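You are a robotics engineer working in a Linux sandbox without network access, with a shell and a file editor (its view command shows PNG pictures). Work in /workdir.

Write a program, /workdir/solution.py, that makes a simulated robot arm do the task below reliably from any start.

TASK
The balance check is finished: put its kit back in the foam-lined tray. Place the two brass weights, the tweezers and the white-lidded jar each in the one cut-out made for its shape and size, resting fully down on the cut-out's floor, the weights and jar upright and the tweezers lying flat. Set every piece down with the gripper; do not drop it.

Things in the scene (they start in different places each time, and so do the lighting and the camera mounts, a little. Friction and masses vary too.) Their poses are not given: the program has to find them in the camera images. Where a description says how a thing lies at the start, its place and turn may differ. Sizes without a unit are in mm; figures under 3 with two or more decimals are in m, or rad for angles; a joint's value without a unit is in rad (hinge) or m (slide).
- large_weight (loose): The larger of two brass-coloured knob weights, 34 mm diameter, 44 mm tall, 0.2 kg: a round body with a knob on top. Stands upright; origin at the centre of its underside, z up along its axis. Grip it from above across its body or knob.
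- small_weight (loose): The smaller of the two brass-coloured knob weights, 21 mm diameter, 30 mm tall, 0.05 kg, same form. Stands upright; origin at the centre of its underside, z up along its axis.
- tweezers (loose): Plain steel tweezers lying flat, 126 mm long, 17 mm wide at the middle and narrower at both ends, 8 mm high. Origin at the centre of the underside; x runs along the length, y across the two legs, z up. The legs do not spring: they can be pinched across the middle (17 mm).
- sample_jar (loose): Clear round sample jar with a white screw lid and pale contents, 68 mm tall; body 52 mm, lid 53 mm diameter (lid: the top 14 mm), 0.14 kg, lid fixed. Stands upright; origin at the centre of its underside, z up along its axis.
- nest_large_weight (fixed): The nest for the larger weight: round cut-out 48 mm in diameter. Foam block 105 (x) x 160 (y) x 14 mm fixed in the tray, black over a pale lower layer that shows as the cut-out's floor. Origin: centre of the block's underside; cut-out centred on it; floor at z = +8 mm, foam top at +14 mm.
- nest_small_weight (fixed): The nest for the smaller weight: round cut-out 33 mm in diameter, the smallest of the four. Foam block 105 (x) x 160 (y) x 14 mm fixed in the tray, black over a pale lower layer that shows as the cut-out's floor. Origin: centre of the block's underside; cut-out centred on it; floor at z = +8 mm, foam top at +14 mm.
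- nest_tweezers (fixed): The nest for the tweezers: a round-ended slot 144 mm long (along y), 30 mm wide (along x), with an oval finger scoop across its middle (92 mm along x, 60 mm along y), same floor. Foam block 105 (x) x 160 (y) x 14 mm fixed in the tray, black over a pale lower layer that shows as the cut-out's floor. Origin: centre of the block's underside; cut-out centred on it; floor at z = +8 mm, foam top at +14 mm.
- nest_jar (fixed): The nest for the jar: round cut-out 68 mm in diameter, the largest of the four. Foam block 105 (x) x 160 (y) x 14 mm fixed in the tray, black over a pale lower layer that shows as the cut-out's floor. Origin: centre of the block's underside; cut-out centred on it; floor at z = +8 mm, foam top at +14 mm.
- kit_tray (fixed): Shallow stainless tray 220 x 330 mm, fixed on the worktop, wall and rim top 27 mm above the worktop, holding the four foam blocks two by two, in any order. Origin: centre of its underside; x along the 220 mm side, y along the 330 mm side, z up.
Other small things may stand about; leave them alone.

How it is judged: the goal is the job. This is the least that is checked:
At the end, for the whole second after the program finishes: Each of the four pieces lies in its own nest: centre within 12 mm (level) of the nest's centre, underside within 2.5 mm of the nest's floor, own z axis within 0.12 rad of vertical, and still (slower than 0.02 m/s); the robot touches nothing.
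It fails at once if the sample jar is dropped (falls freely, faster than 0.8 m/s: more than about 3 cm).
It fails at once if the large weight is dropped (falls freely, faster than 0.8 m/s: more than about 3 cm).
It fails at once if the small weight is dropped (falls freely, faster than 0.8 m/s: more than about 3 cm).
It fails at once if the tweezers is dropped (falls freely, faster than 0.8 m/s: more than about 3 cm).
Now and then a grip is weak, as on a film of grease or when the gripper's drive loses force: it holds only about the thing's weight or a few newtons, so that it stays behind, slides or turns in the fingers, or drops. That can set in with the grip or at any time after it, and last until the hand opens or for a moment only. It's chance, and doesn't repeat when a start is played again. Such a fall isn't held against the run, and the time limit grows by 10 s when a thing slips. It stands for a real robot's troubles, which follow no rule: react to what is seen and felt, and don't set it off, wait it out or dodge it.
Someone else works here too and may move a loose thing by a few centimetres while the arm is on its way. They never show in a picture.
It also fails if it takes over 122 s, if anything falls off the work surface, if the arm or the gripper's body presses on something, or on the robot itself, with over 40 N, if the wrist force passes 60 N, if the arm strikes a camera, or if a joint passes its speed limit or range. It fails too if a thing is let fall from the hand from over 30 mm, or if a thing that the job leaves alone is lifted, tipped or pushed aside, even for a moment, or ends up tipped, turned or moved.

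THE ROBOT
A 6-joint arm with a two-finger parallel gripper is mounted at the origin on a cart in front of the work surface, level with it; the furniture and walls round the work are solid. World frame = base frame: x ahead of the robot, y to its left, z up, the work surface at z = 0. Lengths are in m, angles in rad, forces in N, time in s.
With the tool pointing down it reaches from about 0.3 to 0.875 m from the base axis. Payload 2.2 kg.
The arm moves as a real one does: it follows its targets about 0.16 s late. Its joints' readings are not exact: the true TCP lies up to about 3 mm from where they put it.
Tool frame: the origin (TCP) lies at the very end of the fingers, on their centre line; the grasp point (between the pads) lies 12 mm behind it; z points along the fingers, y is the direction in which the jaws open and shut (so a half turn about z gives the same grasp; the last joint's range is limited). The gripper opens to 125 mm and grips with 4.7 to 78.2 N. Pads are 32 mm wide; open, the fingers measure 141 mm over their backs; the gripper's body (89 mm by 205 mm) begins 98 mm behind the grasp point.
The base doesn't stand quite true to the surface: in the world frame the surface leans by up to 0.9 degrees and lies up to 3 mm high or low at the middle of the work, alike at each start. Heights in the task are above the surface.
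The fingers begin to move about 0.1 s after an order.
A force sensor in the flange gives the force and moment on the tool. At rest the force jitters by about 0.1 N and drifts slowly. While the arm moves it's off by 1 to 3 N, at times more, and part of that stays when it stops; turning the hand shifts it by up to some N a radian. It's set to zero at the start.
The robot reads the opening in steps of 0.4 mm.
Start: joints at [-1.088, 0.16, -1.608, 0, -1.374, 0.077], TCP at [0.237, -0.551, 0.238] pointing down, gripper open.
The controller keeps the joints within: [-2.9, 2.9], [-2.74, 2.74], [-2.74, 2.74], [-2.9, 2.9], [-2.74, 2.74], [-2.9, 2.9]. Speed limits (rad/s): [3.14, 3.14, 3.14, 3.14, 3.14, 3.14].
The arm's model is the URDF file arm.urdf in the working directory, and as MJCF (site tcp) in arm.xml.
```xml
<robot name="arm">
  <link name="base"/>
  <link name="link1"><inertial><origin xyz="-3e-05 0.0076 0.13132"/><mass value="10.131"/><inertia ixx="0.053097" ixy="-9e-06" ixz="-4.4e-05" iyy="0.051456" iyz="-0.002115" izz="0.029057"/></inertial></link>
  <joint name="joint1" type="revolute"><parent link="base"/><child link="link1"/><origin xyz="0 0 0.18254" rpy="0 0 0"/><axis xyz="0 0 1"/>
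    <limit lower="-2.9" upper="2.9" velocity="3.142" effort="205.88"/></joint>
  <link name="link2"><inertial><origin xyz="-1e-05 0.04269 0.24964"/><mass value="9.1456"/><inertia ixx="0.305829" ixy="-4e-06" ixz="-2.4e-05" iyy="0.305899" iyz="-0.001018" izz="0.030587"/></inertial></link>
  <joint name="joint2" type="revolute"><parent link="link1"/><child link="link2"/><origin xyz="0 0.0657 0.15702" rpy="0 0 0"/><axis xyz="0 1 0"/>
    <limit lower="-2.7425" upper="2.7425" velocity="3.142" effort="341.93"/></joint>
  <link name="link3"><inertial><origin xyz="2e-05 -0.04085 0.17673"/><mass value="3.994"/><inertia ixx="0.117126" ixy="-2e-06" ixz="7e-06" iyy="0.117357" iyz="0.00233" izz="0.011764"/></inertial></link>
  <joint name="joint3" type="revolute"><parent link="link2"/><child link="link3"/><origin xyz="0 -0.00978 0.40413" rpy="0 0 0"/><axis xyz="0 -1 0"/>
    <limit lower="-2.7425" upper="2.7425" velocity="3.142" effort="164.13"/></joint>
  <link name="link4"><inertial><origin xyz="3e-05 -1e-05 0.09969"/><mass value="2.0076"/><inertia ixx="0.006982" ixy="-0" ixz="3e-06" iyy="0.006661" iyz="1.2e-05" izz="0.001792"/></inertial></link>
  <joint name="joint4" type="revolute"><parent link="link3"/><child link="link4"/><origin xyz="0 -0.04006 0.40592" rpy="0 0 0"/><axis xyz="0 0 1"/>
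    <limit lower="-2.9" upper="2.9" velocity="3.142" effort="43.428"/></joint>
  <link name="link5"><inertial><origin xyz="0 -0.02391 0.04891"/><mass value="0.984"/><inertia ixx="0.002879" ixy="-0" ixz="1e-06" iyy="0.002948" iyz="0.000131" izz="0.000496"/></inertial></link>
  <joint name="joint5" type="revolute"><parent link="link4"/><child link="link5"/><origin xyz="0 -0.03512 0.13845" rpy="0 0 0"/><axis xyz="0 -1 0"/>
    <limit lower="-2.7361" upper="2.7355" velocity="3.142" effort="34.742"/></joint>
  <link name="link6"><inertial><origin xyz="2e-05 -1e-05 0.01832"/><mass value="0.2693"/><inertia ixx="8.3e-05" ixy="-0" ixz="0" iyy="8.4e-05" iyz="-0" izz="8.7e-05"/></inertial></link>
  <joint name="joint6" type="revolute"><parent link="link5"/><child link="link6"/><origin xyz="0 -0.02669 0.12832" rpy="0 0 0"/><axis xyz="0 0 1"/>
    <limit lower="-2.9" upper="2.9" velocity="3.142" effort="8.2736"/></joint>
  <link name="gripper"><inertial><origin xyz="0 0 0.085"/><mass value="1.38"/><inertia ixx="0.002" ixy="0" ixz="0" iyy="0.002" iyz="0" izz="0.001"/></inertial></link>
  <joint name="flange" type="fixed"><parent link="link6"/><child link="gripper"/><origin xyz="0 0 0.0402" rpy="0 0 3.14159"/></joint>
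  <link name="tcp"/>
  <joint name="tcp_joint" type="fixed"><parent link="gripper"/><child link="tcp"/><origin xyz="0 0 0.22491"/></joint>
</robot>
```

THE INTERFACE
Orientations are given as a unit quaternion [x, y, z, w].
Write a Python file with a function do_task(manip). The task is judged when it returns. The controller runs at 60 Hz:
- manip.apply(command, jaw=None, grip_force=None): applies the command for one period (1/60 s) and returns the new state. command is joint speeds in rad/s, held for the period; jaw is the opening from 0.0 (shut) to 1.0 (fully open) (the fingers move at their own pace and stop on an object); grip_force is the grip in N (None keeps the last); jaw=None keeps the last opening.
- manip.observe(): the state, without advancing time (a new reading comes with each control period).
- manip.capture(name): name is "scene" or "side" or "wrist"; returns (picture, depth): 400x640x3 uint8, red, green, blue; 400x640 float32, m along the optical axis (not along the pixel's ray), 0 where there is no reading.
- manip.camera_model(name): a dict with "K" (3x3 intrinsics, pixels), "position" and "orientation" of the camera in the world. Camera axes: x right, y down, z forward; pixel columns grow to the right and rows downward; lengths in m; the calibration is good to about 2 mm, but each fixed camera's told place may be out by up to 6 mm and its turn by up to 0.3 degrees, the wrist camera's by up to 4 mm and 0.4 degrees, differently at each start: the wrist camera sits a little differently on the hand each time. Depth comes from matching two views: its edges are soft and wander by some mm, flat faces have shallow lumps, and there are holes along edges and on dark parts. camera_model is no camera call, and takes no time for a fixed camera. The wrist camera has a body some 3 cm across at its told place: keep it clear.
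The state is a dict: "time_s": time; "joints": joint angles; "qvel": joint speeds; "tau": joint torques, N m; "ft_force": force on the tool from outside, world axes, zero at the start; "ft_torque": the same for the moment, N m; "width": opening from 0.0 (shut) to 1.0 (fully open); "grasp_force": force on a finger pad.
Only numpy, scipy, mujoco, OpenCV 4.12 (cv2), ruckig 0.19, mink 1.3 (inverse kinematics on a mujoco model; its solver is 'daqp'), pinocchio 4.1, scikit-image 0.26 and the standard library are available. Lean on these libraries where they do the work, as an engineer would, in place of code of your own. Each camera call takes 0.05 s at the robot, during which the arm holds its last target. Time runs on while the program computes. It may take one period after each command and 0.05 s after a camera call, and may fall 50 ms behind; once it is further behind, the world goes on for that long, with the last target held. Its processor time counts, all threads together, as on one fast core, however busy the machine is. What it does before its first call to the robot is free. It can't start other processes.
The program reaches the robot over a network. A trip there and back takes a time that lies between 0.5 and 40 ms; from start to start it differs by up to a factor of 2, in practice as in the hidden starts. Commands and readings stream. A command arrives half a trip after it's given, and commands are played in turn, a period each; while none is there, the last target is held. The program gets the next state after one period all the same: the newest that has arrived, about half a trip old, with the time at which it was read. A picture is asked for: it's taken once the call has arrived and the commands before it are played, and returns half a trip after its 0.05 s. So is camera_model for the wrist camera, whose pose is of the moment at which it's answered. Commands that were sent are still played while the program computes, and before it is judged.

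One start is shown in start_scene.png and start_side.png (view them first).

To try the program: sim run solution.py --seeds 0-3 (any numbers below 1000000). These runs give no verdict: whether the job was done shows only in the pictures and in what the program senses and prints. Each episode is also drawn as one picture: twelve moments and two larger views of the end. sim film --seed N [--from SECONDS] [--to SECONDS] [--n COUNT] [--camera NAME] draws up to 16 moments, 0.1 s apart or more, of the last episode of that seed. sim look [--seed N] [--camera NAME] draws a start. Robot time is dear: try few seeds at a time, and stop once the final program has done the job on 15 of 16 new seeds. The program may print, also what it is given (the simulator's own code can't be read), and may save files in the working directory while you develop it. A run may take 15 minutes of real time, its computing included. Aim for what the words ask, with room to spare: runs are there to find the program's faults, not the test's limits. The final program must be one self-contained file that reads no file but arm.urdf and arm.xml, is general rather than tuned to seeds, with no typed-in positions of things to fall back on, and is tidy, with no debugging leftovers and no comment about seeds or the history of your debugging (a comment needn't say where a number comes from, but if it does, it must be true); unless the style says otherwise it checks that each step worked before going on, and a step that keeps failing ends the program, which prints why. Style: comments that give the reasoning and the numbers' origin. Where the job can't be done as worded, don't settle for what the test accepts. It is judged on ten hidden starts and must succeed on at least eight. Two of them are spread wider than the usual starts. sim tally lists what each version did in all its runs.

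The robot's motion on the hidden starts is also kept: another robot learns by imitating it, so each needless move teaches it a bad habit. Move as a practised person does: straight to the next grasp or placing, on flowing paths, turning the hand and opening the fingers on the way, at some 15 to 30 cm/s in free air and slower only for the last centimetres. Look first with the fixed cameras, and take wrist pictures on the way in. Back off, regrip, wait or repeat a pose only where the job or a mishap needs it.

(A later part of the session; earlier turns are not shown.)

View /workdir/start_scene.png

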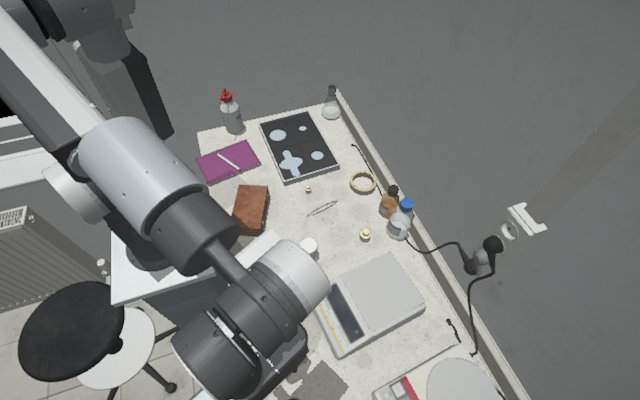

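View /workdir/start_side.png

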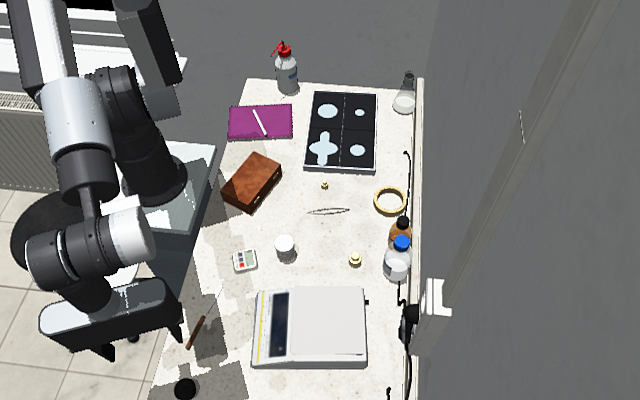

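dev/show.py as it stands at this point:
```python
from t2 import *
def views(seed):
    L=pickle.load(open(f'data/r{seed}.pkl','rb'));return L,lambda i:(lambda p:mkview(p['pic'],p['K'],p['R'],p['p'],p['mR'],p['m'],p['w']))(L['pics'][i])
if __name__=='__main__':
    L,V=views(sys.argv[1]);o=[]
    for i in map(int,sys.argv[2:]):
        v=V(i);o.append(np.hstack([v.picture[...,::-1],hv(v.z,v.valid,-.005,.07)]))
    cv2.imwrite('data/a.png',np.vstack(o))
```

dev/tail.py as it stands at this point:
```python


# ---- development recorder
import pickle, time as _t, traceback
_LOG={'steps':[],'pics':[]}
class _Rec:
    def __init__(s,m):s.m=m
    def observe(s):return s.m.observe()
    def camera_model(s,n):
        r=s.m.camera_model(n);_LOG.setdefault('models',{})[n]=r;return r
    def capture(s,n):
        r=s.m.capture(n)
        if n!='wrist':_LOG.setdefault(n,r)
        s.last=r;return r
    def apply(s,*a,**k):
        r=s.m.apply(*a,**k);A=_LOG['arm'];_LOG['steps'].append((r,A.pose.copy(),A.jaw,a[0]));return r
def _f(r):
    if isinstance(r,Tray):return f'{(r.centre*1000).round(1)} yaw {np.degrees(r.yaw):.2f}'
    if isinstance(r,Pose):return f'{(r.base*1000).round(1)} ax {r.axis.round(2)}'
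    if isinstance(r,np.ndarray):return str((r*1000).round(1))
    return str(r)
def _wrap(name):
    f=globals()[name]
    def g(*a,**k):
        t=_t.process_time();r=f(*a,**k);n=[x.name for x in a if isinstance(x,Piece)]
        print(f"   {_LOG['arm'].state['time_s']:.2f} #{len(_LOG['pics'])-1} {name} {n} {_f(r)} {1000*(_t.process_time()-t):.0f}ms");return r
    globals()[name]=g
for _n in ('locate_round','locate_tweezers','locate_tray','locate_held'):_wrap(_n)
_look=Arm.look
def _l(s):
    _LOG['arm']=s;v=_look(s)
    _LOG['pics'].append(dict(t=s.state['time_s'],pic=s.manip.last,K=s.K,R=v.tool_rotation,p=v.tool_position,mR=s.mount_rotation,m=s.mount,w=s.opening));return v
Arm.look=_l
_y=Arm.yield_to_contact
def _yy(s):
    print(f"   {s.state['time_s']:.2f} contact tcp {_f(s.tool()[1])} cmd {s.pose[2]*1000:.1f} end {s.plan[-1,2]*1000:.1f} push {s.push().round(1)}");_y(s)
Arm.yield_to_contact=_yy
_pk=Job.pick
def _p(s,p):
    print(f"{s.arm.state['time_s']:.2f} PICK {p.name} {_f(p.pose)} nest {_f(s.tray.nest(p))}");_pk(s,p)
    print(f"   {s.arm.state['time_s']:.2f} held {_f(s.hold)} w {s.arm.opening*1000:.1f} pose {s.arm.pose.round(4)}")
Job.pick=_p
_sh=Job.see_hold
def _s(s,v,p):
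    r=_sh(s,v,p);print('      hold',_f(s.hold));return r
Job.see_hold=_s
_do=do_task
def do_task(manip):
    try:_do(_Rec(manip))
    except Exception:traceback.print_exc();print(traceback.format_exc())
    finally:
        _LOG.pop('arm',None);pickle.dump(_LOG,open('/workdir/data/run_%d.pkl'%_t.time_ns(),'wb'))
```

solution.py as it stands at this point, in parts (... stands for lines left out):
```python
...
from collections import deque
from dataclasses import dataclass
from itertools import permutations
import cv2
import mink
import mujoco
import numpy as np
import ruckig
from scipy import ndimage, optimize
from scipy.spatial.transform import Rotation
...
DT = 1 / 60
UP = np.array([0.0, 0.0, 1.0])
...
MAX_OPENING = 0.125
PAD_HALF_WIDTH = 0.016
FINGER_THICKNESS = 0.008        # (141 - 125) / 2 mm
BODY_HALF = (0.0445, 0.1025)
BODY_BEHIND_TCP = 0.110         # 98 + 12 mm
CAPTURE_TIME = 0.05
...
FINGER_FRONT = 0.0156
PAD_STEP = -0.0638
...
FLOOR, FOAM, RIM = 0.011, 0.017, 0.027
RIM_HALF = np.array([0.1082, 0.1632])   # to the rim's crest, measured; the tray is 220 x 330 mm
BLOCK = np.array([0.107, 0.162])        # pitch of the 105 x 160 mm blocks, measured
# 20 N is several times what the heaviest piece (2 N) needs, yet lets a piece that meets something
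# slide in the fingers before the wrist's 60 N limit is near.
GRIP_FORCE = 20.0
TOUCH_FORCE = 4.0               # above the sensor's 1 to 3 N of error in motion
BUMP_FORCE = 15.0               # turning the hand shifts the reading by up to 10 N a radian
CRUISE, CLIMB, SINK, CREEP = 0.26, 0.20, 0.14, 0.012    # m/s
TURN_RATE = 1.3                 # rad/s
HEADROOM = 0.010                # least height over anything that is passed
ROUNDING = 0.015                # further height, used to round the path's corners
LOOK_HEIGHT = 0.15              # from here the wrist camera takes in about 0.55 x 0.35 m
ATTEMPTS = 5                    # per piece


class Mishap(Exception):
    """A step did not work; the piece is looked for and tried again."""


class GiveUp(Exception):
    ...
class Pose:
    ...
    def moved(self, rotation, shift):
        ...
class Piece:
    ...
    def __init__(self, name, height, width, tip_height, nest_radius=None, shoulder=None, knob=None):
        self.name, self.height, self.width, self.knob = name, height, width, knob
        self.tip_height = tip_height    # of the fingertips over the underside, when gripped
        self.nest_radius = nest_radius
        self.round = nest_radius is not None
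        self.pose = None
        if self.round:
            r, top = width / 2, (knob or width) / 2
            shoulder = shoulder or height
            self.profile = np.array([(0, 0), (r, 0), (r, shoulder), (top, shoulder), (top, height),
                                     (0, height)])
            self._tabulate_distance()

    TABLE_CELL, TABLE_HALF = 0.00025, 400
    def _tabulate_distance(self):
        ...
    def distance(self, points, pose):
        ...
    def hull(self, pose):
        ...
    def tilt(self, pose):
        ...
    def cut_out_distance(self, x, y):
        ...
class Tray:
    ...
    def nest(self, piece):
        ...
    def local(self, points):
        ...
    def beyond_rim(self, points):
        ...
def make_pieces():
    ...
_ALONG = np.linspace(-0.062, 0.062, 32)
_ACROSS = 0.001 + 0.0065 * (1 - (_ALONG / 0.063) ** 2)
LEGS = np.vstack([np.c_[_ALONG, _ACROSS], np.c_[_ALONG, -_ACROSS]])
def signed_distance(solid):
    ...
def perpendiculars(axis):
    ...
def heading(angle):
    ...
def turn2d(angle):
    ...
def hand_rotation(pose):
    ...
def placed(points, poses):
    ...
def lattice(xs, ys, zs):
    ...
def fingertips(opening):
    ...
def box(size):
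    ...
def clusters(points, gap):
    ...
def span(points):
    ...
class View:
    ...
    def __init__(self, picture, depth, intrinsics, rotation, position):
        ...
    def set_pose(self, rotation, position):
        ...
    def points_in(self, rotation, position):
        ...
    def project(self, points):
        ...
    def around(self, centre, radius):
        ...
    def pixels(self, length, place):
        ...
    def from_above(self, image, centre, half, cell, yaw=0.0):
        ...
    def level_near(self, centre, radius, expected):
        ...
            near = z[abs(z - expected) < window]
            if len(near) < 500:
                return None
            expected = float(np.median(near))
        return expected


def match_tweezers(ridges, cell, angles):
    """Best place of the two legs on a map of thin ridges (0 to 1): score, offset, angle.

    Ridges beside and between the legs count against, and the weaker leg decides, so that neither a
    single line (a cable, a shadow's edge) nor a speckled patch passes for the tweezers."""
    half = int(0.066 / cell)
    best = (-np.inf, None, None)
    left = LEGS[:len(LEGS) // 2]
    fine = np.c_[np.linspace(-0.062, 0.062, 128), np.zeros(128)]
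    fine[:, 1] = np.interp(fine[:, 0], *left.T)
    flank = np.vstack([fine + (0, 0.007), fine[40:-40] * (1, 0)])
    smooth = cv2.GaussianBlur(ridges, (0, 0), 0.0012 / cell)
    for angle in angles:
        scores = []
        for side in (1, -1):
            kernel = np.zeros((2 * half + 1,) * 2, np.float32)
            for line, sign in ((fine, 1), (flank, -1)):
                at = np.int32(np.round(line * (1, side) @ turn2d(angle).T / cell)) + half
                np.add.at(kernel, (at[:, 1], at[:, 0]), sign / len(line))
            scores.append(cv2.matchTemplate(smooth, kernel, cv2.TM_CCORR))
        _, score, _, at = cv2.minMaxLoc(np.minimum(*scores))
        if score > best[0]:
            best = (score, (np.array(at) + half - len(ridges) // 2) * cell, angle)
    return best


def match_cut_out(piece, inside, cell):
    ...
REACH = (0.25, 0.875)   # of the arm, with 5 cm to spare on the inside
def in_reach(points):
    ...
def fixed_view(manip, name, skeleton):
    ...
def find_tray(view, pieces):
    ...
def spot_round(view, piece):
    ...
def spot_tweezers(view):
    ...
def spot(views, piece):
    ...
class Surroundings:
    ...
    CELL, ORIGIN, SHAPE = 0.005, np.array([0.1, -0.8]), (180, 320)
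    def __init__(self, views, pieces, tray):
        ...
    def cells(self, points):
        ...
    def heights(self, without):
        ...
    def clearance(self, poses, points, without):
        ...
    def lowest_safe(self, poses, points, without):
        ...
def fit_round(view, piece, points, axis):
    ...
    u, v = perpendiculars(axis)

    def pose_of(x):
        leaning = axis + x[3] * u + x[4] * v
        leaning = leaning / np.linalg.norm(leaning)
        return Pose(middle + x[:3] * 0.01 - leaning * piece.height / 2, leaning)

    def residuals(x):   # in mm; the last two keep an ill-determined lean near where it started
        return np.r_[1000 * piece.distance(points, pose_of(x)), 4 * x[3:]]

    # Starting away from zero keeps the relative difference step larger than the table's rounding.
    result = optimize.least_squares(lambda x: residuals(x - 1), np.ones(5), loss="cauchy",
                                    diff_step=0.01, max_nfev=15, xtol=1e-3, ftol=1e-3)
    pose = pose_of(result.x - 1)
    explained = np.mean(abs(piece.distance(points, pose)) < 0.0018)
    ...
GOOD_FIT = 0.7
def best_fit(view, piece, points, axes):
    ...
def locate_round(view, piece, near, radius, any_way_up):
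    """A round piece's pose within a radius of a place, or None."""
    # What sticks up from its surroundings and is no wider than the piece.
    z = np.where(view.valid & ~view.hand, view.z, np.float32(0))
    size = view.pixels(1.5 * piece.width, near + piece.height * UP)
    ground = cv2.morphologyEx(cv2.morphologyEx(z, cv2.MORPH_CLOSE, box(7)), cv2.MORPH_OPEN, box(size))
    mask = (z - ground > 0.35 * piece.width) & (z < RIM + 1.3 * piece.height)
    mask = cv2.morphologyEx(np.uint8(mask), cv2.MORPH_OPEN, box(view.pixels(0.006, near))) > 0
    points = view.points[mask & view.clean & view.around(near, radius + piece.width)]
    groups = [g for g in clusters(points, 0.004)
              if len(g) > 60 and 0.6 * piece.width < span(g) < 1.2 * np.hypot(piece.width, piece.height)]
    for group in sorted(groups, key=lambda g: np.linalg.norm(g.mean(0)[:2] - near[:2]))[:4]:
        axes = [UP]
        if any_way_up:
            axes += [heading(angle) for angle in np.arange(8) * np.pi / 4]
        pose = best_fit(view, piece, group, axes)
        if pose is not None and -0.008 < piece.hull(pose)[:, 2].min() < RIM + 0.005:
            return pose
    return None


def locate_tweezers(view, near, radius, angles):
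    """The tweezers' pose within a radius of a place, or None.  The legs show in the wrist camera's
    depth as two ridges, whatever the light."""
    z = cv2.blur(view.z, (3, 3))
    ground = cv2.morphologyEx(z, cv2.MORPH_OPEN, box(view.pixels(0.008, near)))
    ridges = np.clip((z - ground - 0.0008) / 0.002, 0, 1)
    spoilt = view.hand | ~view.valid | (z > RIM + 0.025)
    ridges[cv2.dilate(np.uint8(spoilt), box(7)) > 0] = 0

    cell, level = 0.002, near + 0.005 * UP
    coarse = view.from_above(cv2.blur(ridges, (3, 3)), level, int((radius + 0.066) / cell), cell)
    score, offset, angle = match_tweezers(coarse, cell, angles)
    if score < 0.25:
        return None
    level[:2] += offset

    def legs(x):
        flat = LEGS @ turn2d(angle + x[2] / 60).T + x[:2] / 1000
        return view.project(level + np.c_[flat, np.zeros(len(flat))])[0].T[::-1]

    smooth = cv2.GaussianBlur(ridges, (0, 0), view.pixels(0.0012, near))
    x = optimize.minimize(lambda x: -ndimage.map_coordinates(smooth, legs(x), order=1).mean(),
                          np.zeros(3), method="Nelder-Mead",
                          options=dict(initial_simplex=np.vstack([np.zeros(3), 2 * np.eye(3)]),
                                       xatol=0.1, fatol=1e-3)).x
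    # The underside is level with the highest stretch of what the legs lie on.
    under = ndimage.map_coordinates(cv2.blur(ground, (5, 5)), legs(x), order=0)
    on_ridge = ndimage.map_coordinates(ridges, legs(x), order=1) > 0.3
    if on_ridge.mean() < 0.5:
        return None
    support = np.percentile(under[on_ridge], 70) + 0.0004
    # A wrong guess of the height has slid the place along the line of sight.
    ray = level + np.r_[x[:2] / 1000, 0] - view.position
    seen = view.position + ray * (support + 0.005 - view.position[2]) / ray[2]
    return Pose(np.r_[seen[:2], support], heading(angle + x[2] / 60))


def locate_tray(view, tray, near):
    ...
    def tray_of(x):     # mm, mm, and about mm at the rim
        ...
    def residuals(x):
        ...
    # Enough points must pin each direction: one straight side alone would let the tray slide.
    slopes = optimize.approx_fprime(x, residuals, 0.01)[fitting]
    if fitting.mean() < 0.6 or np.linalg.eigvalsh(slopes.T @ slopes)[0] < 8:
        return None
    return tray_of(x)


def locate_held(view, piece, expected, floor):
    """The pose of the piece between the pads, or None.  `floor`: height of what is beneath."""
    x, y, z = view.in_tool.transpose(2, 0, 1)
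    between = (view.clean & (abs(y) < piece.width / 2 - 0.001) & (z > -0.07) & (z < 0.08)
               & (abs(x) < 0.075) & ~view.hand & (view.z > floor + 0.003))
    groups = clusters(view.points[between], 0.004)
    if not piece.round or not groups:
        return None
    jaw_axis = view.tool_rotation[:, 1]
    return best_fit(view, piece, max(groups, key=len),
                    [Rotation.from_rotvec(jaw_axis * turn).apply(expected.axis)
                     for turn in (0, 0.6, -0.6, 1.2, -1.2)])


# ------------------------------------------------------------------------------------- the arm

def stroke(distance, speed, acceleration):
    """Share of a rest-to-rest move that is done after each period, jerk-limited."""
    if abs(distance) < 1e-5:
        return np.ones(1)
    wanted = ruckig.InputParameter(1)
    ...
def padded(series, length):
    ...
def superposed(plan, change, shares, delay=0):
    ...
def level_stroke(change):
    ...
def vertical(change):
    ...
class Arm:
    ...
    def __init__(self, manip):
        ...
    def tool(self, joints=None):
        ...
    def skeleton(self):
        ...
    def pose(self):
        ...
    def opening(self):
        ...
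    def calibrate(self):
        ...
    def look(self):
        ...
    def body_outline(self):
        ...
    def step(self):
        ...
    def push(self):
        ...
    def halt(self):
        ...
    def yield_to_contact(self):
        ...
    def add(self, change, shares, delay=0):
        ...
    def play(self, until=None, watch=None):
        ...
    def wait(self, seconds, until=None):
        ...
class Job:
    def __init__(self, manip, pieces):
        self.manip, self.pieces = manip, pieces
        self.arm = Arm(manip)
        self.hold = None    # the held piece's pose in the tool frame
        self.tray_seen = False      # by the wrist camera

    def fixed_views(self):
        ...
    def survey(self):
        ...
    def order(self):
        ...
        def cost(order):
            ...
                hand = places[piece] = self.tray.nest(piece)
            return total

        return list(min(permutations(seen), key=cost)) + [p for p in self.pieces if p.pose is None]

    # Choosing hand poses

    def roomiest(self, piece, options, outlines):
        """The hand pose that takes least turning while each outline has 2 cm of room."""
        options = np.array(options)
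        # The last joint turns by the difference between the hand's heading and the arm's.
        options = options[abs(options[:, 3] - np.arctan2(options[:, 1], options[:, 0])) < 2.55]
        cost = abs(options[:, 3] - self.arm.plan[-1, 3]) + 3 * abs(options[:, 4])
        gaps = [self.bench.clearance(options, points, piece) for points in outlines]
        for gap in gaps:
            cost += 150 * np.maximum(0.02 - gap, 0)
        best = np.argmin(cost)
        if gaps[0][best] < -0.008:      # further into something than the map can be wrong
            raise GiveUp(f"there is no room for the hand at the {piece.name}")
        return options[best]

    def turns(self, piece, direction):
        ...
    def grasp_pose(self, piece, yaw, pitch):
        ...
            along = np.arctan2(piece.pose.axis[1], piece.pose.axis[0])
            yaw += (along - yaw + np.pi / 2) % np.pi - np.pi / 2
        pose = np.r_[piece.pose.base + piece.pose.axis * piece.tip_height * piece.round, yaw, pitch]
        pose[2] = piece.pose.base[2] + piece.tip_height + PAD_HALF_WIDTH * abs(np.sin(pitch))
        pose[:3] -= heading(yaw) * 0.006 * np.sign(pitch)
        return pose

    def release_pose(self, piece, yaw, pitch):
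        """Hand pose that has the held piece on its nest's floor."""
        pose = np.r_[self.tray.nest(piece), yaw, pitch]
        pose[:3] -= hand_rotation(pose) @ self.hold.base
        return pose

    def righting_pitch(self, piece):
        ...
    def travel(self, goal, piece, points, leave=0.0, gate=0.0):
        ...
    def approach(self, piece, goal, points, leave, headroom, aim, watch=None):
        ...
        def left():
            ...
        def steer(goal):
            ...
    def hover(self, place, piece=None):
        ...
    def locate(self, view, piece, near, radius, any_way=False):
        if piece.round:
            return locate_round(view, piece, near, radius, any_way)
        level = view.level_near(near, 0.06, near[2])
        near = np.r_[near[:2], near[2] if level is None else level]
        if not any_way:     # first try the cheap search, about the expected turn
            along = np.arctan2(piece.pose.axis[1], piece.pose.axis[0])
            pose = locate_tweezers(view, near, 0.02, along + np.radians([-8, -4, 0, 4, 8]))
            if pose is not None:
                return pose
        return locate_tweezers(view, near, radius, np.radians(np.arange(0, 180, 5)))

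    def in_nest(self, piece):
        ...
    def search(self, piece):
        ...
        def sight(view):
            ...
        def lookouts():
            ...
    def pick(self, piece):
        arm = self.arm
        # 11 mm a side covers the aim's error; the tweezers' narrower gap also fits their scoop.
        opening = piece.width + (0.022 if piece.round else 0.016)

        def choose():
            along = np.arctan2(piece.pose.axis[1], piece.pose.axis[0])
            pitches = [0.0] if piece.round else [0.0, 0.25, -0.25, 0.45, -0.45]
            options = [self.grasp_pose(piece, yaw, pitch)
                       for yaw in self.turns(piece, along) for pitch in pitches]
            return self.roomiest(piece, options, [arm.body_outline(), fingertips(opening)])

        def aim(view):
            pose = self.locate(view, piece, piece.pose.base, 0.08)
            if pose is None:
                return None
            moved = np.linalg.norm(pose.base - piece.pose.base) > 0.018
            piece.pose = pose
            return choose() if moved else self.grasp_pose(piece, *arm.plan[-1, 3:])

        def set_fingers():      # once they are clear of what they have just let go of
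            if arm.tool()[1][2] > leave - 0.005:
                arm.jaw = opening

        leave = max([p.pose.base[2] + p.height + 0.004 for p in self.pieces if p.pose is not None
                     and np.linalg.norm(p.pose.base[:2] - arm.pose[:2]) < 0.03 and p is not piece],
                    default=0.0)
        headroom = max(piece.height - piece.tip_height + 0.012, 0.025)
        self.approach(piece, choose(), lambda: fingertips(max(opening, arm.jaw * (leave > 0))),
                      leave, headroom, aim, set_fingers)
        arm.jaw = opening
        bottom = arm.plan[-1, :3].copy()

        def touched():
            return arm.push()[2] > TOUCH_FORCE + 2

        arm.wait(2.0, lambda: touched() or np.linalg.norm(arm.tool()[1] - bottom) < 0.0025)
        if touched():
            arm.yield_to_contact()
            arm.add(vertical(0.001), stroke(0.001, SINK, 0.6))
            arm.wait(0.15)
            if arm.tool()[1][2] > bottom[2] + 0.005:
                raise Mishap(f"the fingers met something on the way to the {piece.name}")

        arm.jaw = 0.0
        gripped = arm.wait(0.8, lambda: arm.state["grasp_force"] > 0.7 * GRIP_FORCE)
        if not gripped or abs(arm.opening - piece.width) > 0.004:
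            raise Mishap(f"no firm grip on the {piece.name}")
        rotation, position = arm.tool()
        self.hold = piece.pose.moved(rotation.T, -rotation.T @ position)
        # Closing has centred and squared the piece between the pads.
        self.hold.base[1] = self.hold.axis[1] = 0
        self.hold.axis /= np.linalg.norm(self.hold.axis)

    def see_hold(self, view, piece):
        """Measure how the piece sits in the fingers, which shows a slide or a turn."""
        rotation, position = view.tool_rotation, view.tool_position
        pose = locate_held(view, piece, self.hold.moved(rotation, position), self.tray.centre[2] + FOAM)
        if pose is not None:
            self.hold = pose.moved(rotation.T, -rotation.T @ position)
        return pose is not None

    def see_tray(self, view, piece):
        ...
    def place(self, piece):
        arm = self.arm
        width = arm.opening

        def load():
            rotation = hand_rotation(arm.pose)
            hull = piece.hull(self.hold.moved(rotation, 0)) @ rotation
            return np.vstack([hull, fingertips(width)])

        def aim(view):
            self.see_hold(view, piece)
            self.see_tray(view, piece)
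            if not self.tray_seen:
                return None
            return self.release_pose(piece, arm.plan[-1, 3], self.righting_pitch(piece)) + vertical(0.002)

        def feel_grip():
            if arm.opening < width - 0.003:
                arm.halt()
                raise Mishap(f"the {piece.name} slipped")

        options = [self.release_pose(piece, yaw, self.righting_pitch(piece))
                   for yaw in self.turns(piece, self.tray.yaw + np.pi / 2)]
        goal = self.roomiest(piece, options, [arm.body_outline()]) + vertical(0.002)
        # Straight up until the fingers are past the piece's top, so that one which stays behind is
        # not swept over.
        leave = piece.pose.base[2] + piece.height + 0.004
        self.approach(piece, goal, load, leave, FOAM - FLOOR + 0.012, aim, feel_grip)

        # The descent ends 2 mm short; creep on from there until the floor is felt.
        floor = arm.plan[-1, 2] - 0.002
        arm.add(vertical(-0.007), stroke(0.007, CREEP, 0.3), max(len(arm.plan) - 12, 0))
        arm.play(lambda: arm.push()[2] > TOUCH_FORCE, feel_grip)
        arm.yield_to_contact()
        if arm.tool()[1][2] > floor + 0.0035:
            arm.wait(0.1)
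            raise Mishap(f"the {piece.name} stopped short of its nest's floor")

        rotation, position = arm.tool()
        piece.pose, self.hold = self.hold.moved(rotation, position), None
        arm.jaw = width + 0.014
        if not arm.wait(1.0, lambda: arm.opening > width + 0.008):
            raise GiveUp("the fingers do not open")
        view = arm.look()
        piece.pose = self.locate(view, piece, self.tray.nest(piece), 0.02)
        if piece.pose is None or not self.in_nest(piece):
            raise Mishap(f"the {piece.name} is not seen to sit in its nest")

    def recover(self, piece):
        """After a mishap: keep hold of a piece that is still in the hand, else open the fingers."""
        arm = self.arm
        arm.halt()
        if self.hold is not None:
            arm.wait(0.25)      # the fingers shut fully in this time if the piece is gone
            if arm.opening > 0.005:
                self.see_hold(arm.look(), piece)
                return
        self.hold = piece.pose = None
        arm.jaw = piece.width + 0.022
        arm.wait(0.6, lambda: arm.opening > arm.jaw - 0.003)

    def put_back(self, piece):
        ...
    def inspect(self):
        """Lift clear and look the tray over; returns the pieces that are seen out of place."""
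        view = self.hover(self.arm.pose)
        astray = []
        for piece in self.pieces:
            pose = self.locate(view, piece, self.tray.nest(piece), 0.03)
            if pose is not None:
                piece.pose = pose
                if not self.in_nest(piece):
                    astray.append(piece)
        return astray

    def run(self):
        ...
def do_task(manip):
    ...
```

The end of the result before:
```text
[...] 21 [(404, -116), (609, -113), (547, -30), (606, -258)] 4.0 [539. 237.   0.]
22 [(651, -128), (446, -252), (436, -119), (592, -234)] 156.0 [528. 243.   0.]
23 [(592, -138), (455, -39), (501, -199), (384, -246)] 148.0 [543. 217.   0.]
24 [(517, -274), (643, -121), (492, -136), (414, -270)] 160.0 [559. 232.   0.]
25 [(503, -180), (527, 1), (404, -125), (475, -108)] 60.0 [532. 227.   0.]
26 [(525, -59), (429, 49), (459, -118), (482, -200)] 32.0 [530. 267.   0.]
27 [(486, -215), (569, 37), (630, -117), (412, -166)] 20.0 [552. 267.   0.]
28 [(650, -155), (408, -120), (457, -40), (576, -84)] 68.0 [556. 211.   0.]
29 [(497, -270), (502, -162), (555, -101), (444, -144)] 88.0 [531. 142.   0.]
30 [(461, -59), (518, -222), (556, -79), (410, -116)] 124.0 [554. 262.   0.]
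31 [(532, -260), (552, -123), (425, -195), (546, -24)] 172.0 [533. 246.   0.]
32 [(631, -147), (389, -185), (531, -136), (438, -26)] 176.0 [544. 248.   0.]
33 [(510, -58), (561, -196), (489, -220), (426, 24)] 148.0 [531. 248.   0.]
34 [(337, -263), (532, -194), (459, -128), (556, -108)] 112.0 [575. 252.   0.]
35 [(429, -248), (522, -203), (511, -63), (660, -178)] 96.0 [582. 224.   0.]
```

```bash
cd /workdir; cat > dev/ed.py <<'E'
s=open('/workdir/solution.py').read()
def rep(a,b):
    global s
    assert s.count(a)>=1,a
    s=s.replace(a,b)
def cut(a,b,new):
    global s
    i=s.index(a);j=s.index(b,i);s=s[:i]+new+s[j:]
def save():open('/workdir/solution.py','w').write(s)
E
cat > dev/e1.py <<'E'
from ed import *
rep("            shoulder = shoulder or height\n","            self.shoulder = shoulder = shoulder or height\n")
rep("def match_tweezers(ridges, cell, angles):","def match_tweezers(ridges, cell, angles, combine=np.minimum):")
rep("and the weaker leg decides, so that neither a\n    single line (a cable, a shadow's edge) nor a speckled patch passes for the tweezers.","and by default the weaker leg decides, so\n    that neither a single line (a cable, the rim) nor a speckled patch passes for the tweezers.")
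rep("cv2.minMaxLoc(np.minimum(*scores))","cv2.minMaxLoc(combine(*scores))")
rep("def locate_tweezers(view, near, radius, angles):","def locate_tweezers(view, near, radius, angles, combine=np.minimum):")
rep('''    spoilt = view.hand | ~view.valid | (z > RIM + 0.025)
    ridges[cv2.dilate(np.uint8(spoilt), box(7)) > 0] = 0
''','''    spoilt = cv2.dilate(np.uint8(view.hand | ~view.valid | (z > RIM + 0.025)), box(7))
    ridges[spoilt > 0] = 0
''')
rep("match_tweezers(coarse, cell, angles)","match_tweezers(coarse, cell, angles, combine)")
rep("    if score < 0.25:","    if score < 0.2:")
rep('''    if on_ridge.mean() < 0.5:
''','''    shown = ndimage.map_coordinates(spoilt, legs(x), order=0, cval=1) == 0
    if on_ridge.mean() < 0.35 or on_ridge.sum() < 0.65 * shown.sum():
''')
rep('''        if not any_way:     # first try the cheap search, about the expected turn
''','''        if not any_way:     # where they are expected, one leg will do: a finger may hide the other
''')
rep("along + np.radians([-8, -4, 0, 4, 8]))","along + np.radians([-8, -4, 0, 4, 8]), np.add)")
rep('''    def residuals(x):   # in mm; the last two keep an ill-determined lean near where it started
        return np.r_[1000 * piece.distance(points, pose_of(x)), 4 * x[3:]]
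''','''    def residuals(x):   # in mm; the last five keep what the points leave open near its start
        return np.r_[1000 * piece.distance(points, pose_of(x)), 4 * x]
''')
rep('''    z = np.where(view.valid & ~view.hand, view.z, np.float32(0))
''','''    hand = cv2.dilate(np.uint8(view.hand), box(9)) > 0      # with its soft edge
    z = np.where(view.valid & ~hand, view.z, np.float32(0))
''')
rep("(z < RIM + 1.3 * piece.height)","(z < RIM + 1.3 * piece.height) & ~hand")
cut("def locate_held","# ------------------------------------------------------------------------------------- the arm",'''def held_round(view, piece, expected, floor):
    """The pose of a round piece between the pads, or None.  `floor`: height of what is beneath."""
    x, y, z = view.in_tool.transpose(2, 0, 1)
    between = (view.clean & (abs(y) < piece.width / 2 - 0.001) & (z > -0.07) & (z < 0.08)
               & (abs(x) < 0.075) & ~view.hand & (view.z > floor + 0.003))
    groups = [g for g in clusters(view.points[between], 0.004) if len(g) > 60]
    if not groups:
        return None
    nearest = min(groups, key=lambda g: np.linalg.norm(g.mean(0) - view.tool_position))
    jaw_axis = view.tool_rotation[:, 1]
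    return best_fit(view, piece, nearest, [Rotation.from_rotvec(jaw_axis * turn).apply(expected.axis)
                                           for turn in (0, 0.6, -0.6, 1.2, -1.2)])


def held_tweezers(view, expected):
    """The pose of the tweezers between the pads, or None.  In mid-air the legs' depth is wrong, but
    they still show as lines before the background; where these end tells a slide and a turn."""
    behind = cv2.morphologyEx(view.depth, cv2.MORPH_CLOSE, box(9))
    lines = np.clip((behind - view.depth - 0.001) / 0.005, 0, 1) * ~view.hand
    lines = cv2.GaussianBlur(lines, (0, 0), 1.5)
    forward, jaw_axis, _ = view.tool_rotation.T
    slides, turns = (a.ravel() for a in np.meshgrid(np.arange(-10, 11) * 0.002, np.arange(-20, 21) * 0.05))
    axes = Rotation.from_rotvec(turns[:, None] * jaw_axis).apply(expected.axis)
    bases = expected.base + slides[:, None] * forward
    # The legs, and a stretch beyond either end that must be empty.
    beyond = np.c_[np.linspace(0.068, 0.080, 6), np.zeros(6)]
    shape = np.vstack([LEGS, beyond, -beyond])
    weights = np.r_[np.ones(len(LEGS)), -np.ones(2 * len(beyond))] / len(LEGS)
    points = (bases[:, None] + 0.005 * UP + shape[:, :1] * axes[:, None] + shape[:, 1:] * jaw_axis)
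    pixels = view.project(points.reshape(-1, 3))[0]
    scores = ndimage.map_coordinates(lines, pixels.T[::-1], order=0).reshape(len(turns), -1) @ weights
    best = np.argmax(scores - 0.1 * abs(turns) - 2 * abs(slides))      # a change has to earn its place
    return Pose(bases[best], axes[best]) if scores[best] > 0.3 else None


''')
rep('''        pose = locate_held(view, piece, self.hold.moved(rotation, position), self.tray.centre[2] + FOAM)
''','''        expected = self.hold.moved(rotation, position)
        pose = (held_round(view, piece, expected, self.tray.centre[2] + FOAM) if piece.round
                else held_tweezers(view, expected))
''')
rep('''-rotation.T @ position)
        return pose is not None
''','''-rotation.T @ position)
''')
cut("    def roomiest","    def release_pose",'''    def roomiest(self, piece, tiers, outlines):
        """The hand pose that takes least turning and leaning while each outline, the hand's body
        first, has 2 cm of room.  A later tier of options is tried only if that body is cramped."""
        best = (np.inf, None, -np.inf)
        for options in map(np.array, tiers):
            # The last joint turns by the difference between the hand's heading and the arm's.
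            options = options[abs(options[:, 3] - np.arctan2(options[:, 1], options[:, 0])) < 2.55]
            gaps = np.array([self.bench.clearance(options, points, piece) for points in outlines])
            cost = (abs(options[:, 3] - self.arm.plan[-1, 3]) + 2 * abs(options[:, 4])
                    + 150 * np.maximum(0.02 - gaps, 0).sum(0) + 500 * np.maximum(0.008 - gaps[0], 0))
            k = np.argmin(cost)
            best = min(best, (cost[k], options[k], gaps[0, k]), key=lambda choice: choice[0])
            if best[2] > 0.012:
                break
        if best[2] < -0.005:    # the map, drawn from two cameras, errs on the large side
            raise GiveUp(f"there is no room for the hand at the {piece.name}")
        return best[1]

    def any_heading(self):
        return self.arm.plan[-1, 3] + np.arange(-16, 16) * np.pi / 16

    def grasp_options(self, piece):
        """Tiers of hand poses on a piece."""
        along = np.arctan2(piece.pose.axis[1], piece.pose.axis[0])
        lengthwise = along + np.arange(-2, 3) * np.pi
        if not piece.round:     # leaning swings the hand's body clear of a tall neighbour
            tiers = [(lengthwise, [0.0]), (lengthwise, [0.25, -0.25, 0.5, -0.5, 0.75, -0.75])]
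        elif piece.tilt(piece.pose) < TOPPLED:
            tiers = [(self.any_heading(), [0.0])]
        else:                   # half the quarter turn that stands it up is taken before the grip
            return [[self.grasp_pose(piece, yaw, np.pi / 4 * np.cos(yaw - along)) for yaw in lengthwise]]
        return [[self.grasp_pose(piece, yaw, pitch) for yaw in yaws for pitch in pitches]
                for yaws, pitches in tiers]

    @staticmethod
    def grasp_pose(piece, yaw, pitch):
        """Hand pose on a piece.  When the hand leans, a corner of the pads is their lowest point."""
        base, axis = piece.pose.base, piece.pose.axis
        corner = PAD_HALF_WIDTH * abs(np.sin(pitch))
        if piece.round and piece.tilt(piece.pose) < TOPPLED:
            return np.r_[base + axis * piece.tip_height, yaw, pitch]
        yaw += (np.arctan2(axis[1], axis[0]) - yaw + np.pi / 2) % np.pi - np.pi / 2
        if piece.round:     # far enough up the piece for the other corner to clear the foam later
            place = base + axis * min(piece.tip_height + corner, piece.shoulder - 0.005)
            return np.r_[place + (0.002 + corner - piece.width / 2) * UP, yaw, pitch]
        # The corner is 11 mm ahead of the TCP.  The further the hand leans, the further it also
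        # grips from the middle, up to the 14 mm that the finger scoop allows.
        ahead = 0.02 * np.sin(pitch) - 0.011 * np.sign(pitch)
        return np.r_[base + ahead * heading(yaw) + (piece.tip_height + corner) * UP, yaw, pitch]

''')
rep("ATTEMPTS = 5 ","TOPPLED = 0.7                   # a round piece that leans more than this is on its side\nATTEMPTS = 5 ")
cut("        # 11 mm a side","        def aim(view):",'''        opening = piece.width + 2 * FINGER_GAP

        def choose():
            return self.roomiest(piece, self.grasp_options(piece),
                                 [arm.body_outline(), fingertips(opening)])

''')
rep("HEADROOM = 0.010 ","FINGER_GAP = 0.010              # either side of a piece; the open fingers still fit the scoop\nHEADROOM = 0.010 ")
rep("piece.width + 0.022\n","piece.width + 2 * FINGER_GAP\n")
rep("            pose = self.locate(view, piece, piece.pose.base, 0.08)\n","            pose = self.locate(view, piece, piece.pose.base, 0.08, piece.tilt(piece.pose) > TOPPLED)\n")
rep("< 0.0025)\n        if touched","< 0.0035)\n        if touched")
rep('''        options = [self.release_pose(piece, yaw, self.righting_pitch(piece))
                   for yaw in self.turns(piece, self.tray.yaw + np.pi / 2)]
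        goal = self.roomiest(piece, options, [arm.body_outline()]) + vertical(0.002)
''','''        yaws = self.any_heading() if piece.round else self.tray.yaw + np.arange(-1.5, 2) * np.pi
        options = [self.release_pose(piece, yaw, self.righting_pitch(piece)) for yaw in yaws]
        goal = self.roomiest(piece, [options], [arm.body_outline()]) + vertical(0.002)
''')
cut("        arm.add(vertical(-0.007)","        rotation, position = arm.tool()\n        piece.pose, self.hold",'''        arm.add(vertical(-0.010), stroke(0.010, CREEP, 0.3), max(len(arm.plan) - 12, 0))
        arm.play(lambda: arm.push()[2] > TOUCH_FORCE, feel_grip)
        arm.yield_to_contact()
        # On the foam's edge it stops 6 mm short.  Lift and aim again; should it stop there a second
        # time, the hold is misjudged, so leave it standing and take a new one.
        if arm.tool()[1][2] > floor + 0.0045 and not self.stopped_short:
            self.stopped_short = True
            arm.add(vertical(0.015), stroke(0.015, CLIMB, 0.8))
            arm.play()
            raise Mishap(f"the {piece.name} stopped short of its nest's floor")

''')
rep("        rotation, position = arm.tool()\n        self.hold = piece.pose","        rotation, position = arm.tool()\n        self.stopped_short = False\n        self.hold = piece.pose")
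rep("        self.tray_seen = False ","        self.stopped_short = False  # with this hold\n        self.tray_seen = False ")
rep('''        view = self.hover(self.arm.pose)
        astray''','''        # The camera looks from one side of the hand, so the hand stands back a little.
        view = self.hover(self.tray.centre - 0.04 * heading(self.arm.pose[3]))
        astray''')
rep("self.tray.nest(piece), 0.03)","self.tray.nest(piece), 0.05)")
save()
E
(cd dev; python e1.py); sed -i "s/'locate_held'/'held_round','held_tweezers'/" dev/tail.py
cat > dev/t5.py <<'E'
from show import *
J=S.Job(M(1),S.make_pieces());J.survey();L,V=views(1);Lg,Sm,Jar,Tw=J.pieces
f=lambda r:r and ((r.base*1000).round(1),r.axis.round(2))
print(f(J.locate(V(10),Sm,np.array([.517,.302,.01]),.02)))
for i in(12,13):print(f(J.locate(V(i),Jar,Jar.pose.base,.08)))
for i in(17,18,19,20):print(f(J.locate(V(i),Tw,Tw.pose.base,.08)))
for i in (21,22):
  for dx,p in((0,0),(.006,0),(0,.4),(-.004,-.5)):
    v=V(i);t=time.process_time();r=S.held_tweezers(v,S.Pose(np.array([dx,0,.002]),np.array([np.cos(p),0,np.sin(p)])).moved(v.tool_rotation,v.tool_position));print(i,dx,p,f(r and r.moved(v.tool_rotation.T,-v.tool_rotation.T@v.tool_position)),time.process_time()-t)
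J=S.Job(M(35),S.make_pieces());J.survey();P=J.pieces[3];ol=[J.arm.body_outline(),S.fingertips(.037)]
g=J.roomiest(P,J.grasp_options(P),ol);print(g,J.bench.clearance(g[None],ol[0],P))
E
python dev/t5.py
```

```text
None
(array([530.8, -39.1,  -0.7]), array([-0.01,  0.01,  1.  ]))
(array([529.4, -42.9,  -0.8]), array([-0.01,  0.  ,  1.  ]))
(array([ 4.752e+02, -1.405e+02,  1.000e-01]), array([1.  , 0.02, 0.  ]))
(array([ 4.756e+02, -1.404e+02,  3.000e-01]), array([1.  , 0.02, 0.  ]))
(array([ 474.3, -140.5,    0.5]), array([1.  , 0.03, 0.  ]))
(array([ 4.749e+02, -1.406e+02,  3.000e-01]), array([1.  , 0.02, 0.  ]))
21 0 0 (array([0., 0., 2.]), array([1.  , 0.  , 0.05])) 0.009759972999999977
21 0.006 0 (array([-0.,  0.,  2.]), array([1.  , 0.  , 0.05])) 0.018227510000000002
21 0 0.4 (array([0., 0., 2.]), array([1.  , 0.  , 0.05])) 0.016153531000000054
21 -0.004 -0.5 (array([-2.,  0.,  2.]), array([ 1.  ,  0.  , -0.05])) 0.015925962999999932
22 0 0 (array([ 0., -0.,  2.]), array([ 1., -0.,  0.])) 0.016040645999999992
22 0.006 0 (array([ 2., -0.,  2.]), array([ 1., -0.,  0.])) 0.020203654999999987
22 0 0.4 (array([ 0., -0.,  2.]), array([ 1.  , -0.  ,  0.05])) 0.018544603999999687
22 -0.004 -0.5 (array([-0.,  0.,  2.]), array([ 1., -0.,  0.])) 0.020845970000000325
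[ 0.6602248  -0.17538165  0.01240622 -1.46607657 -0.75      ] [-0.0045]
```

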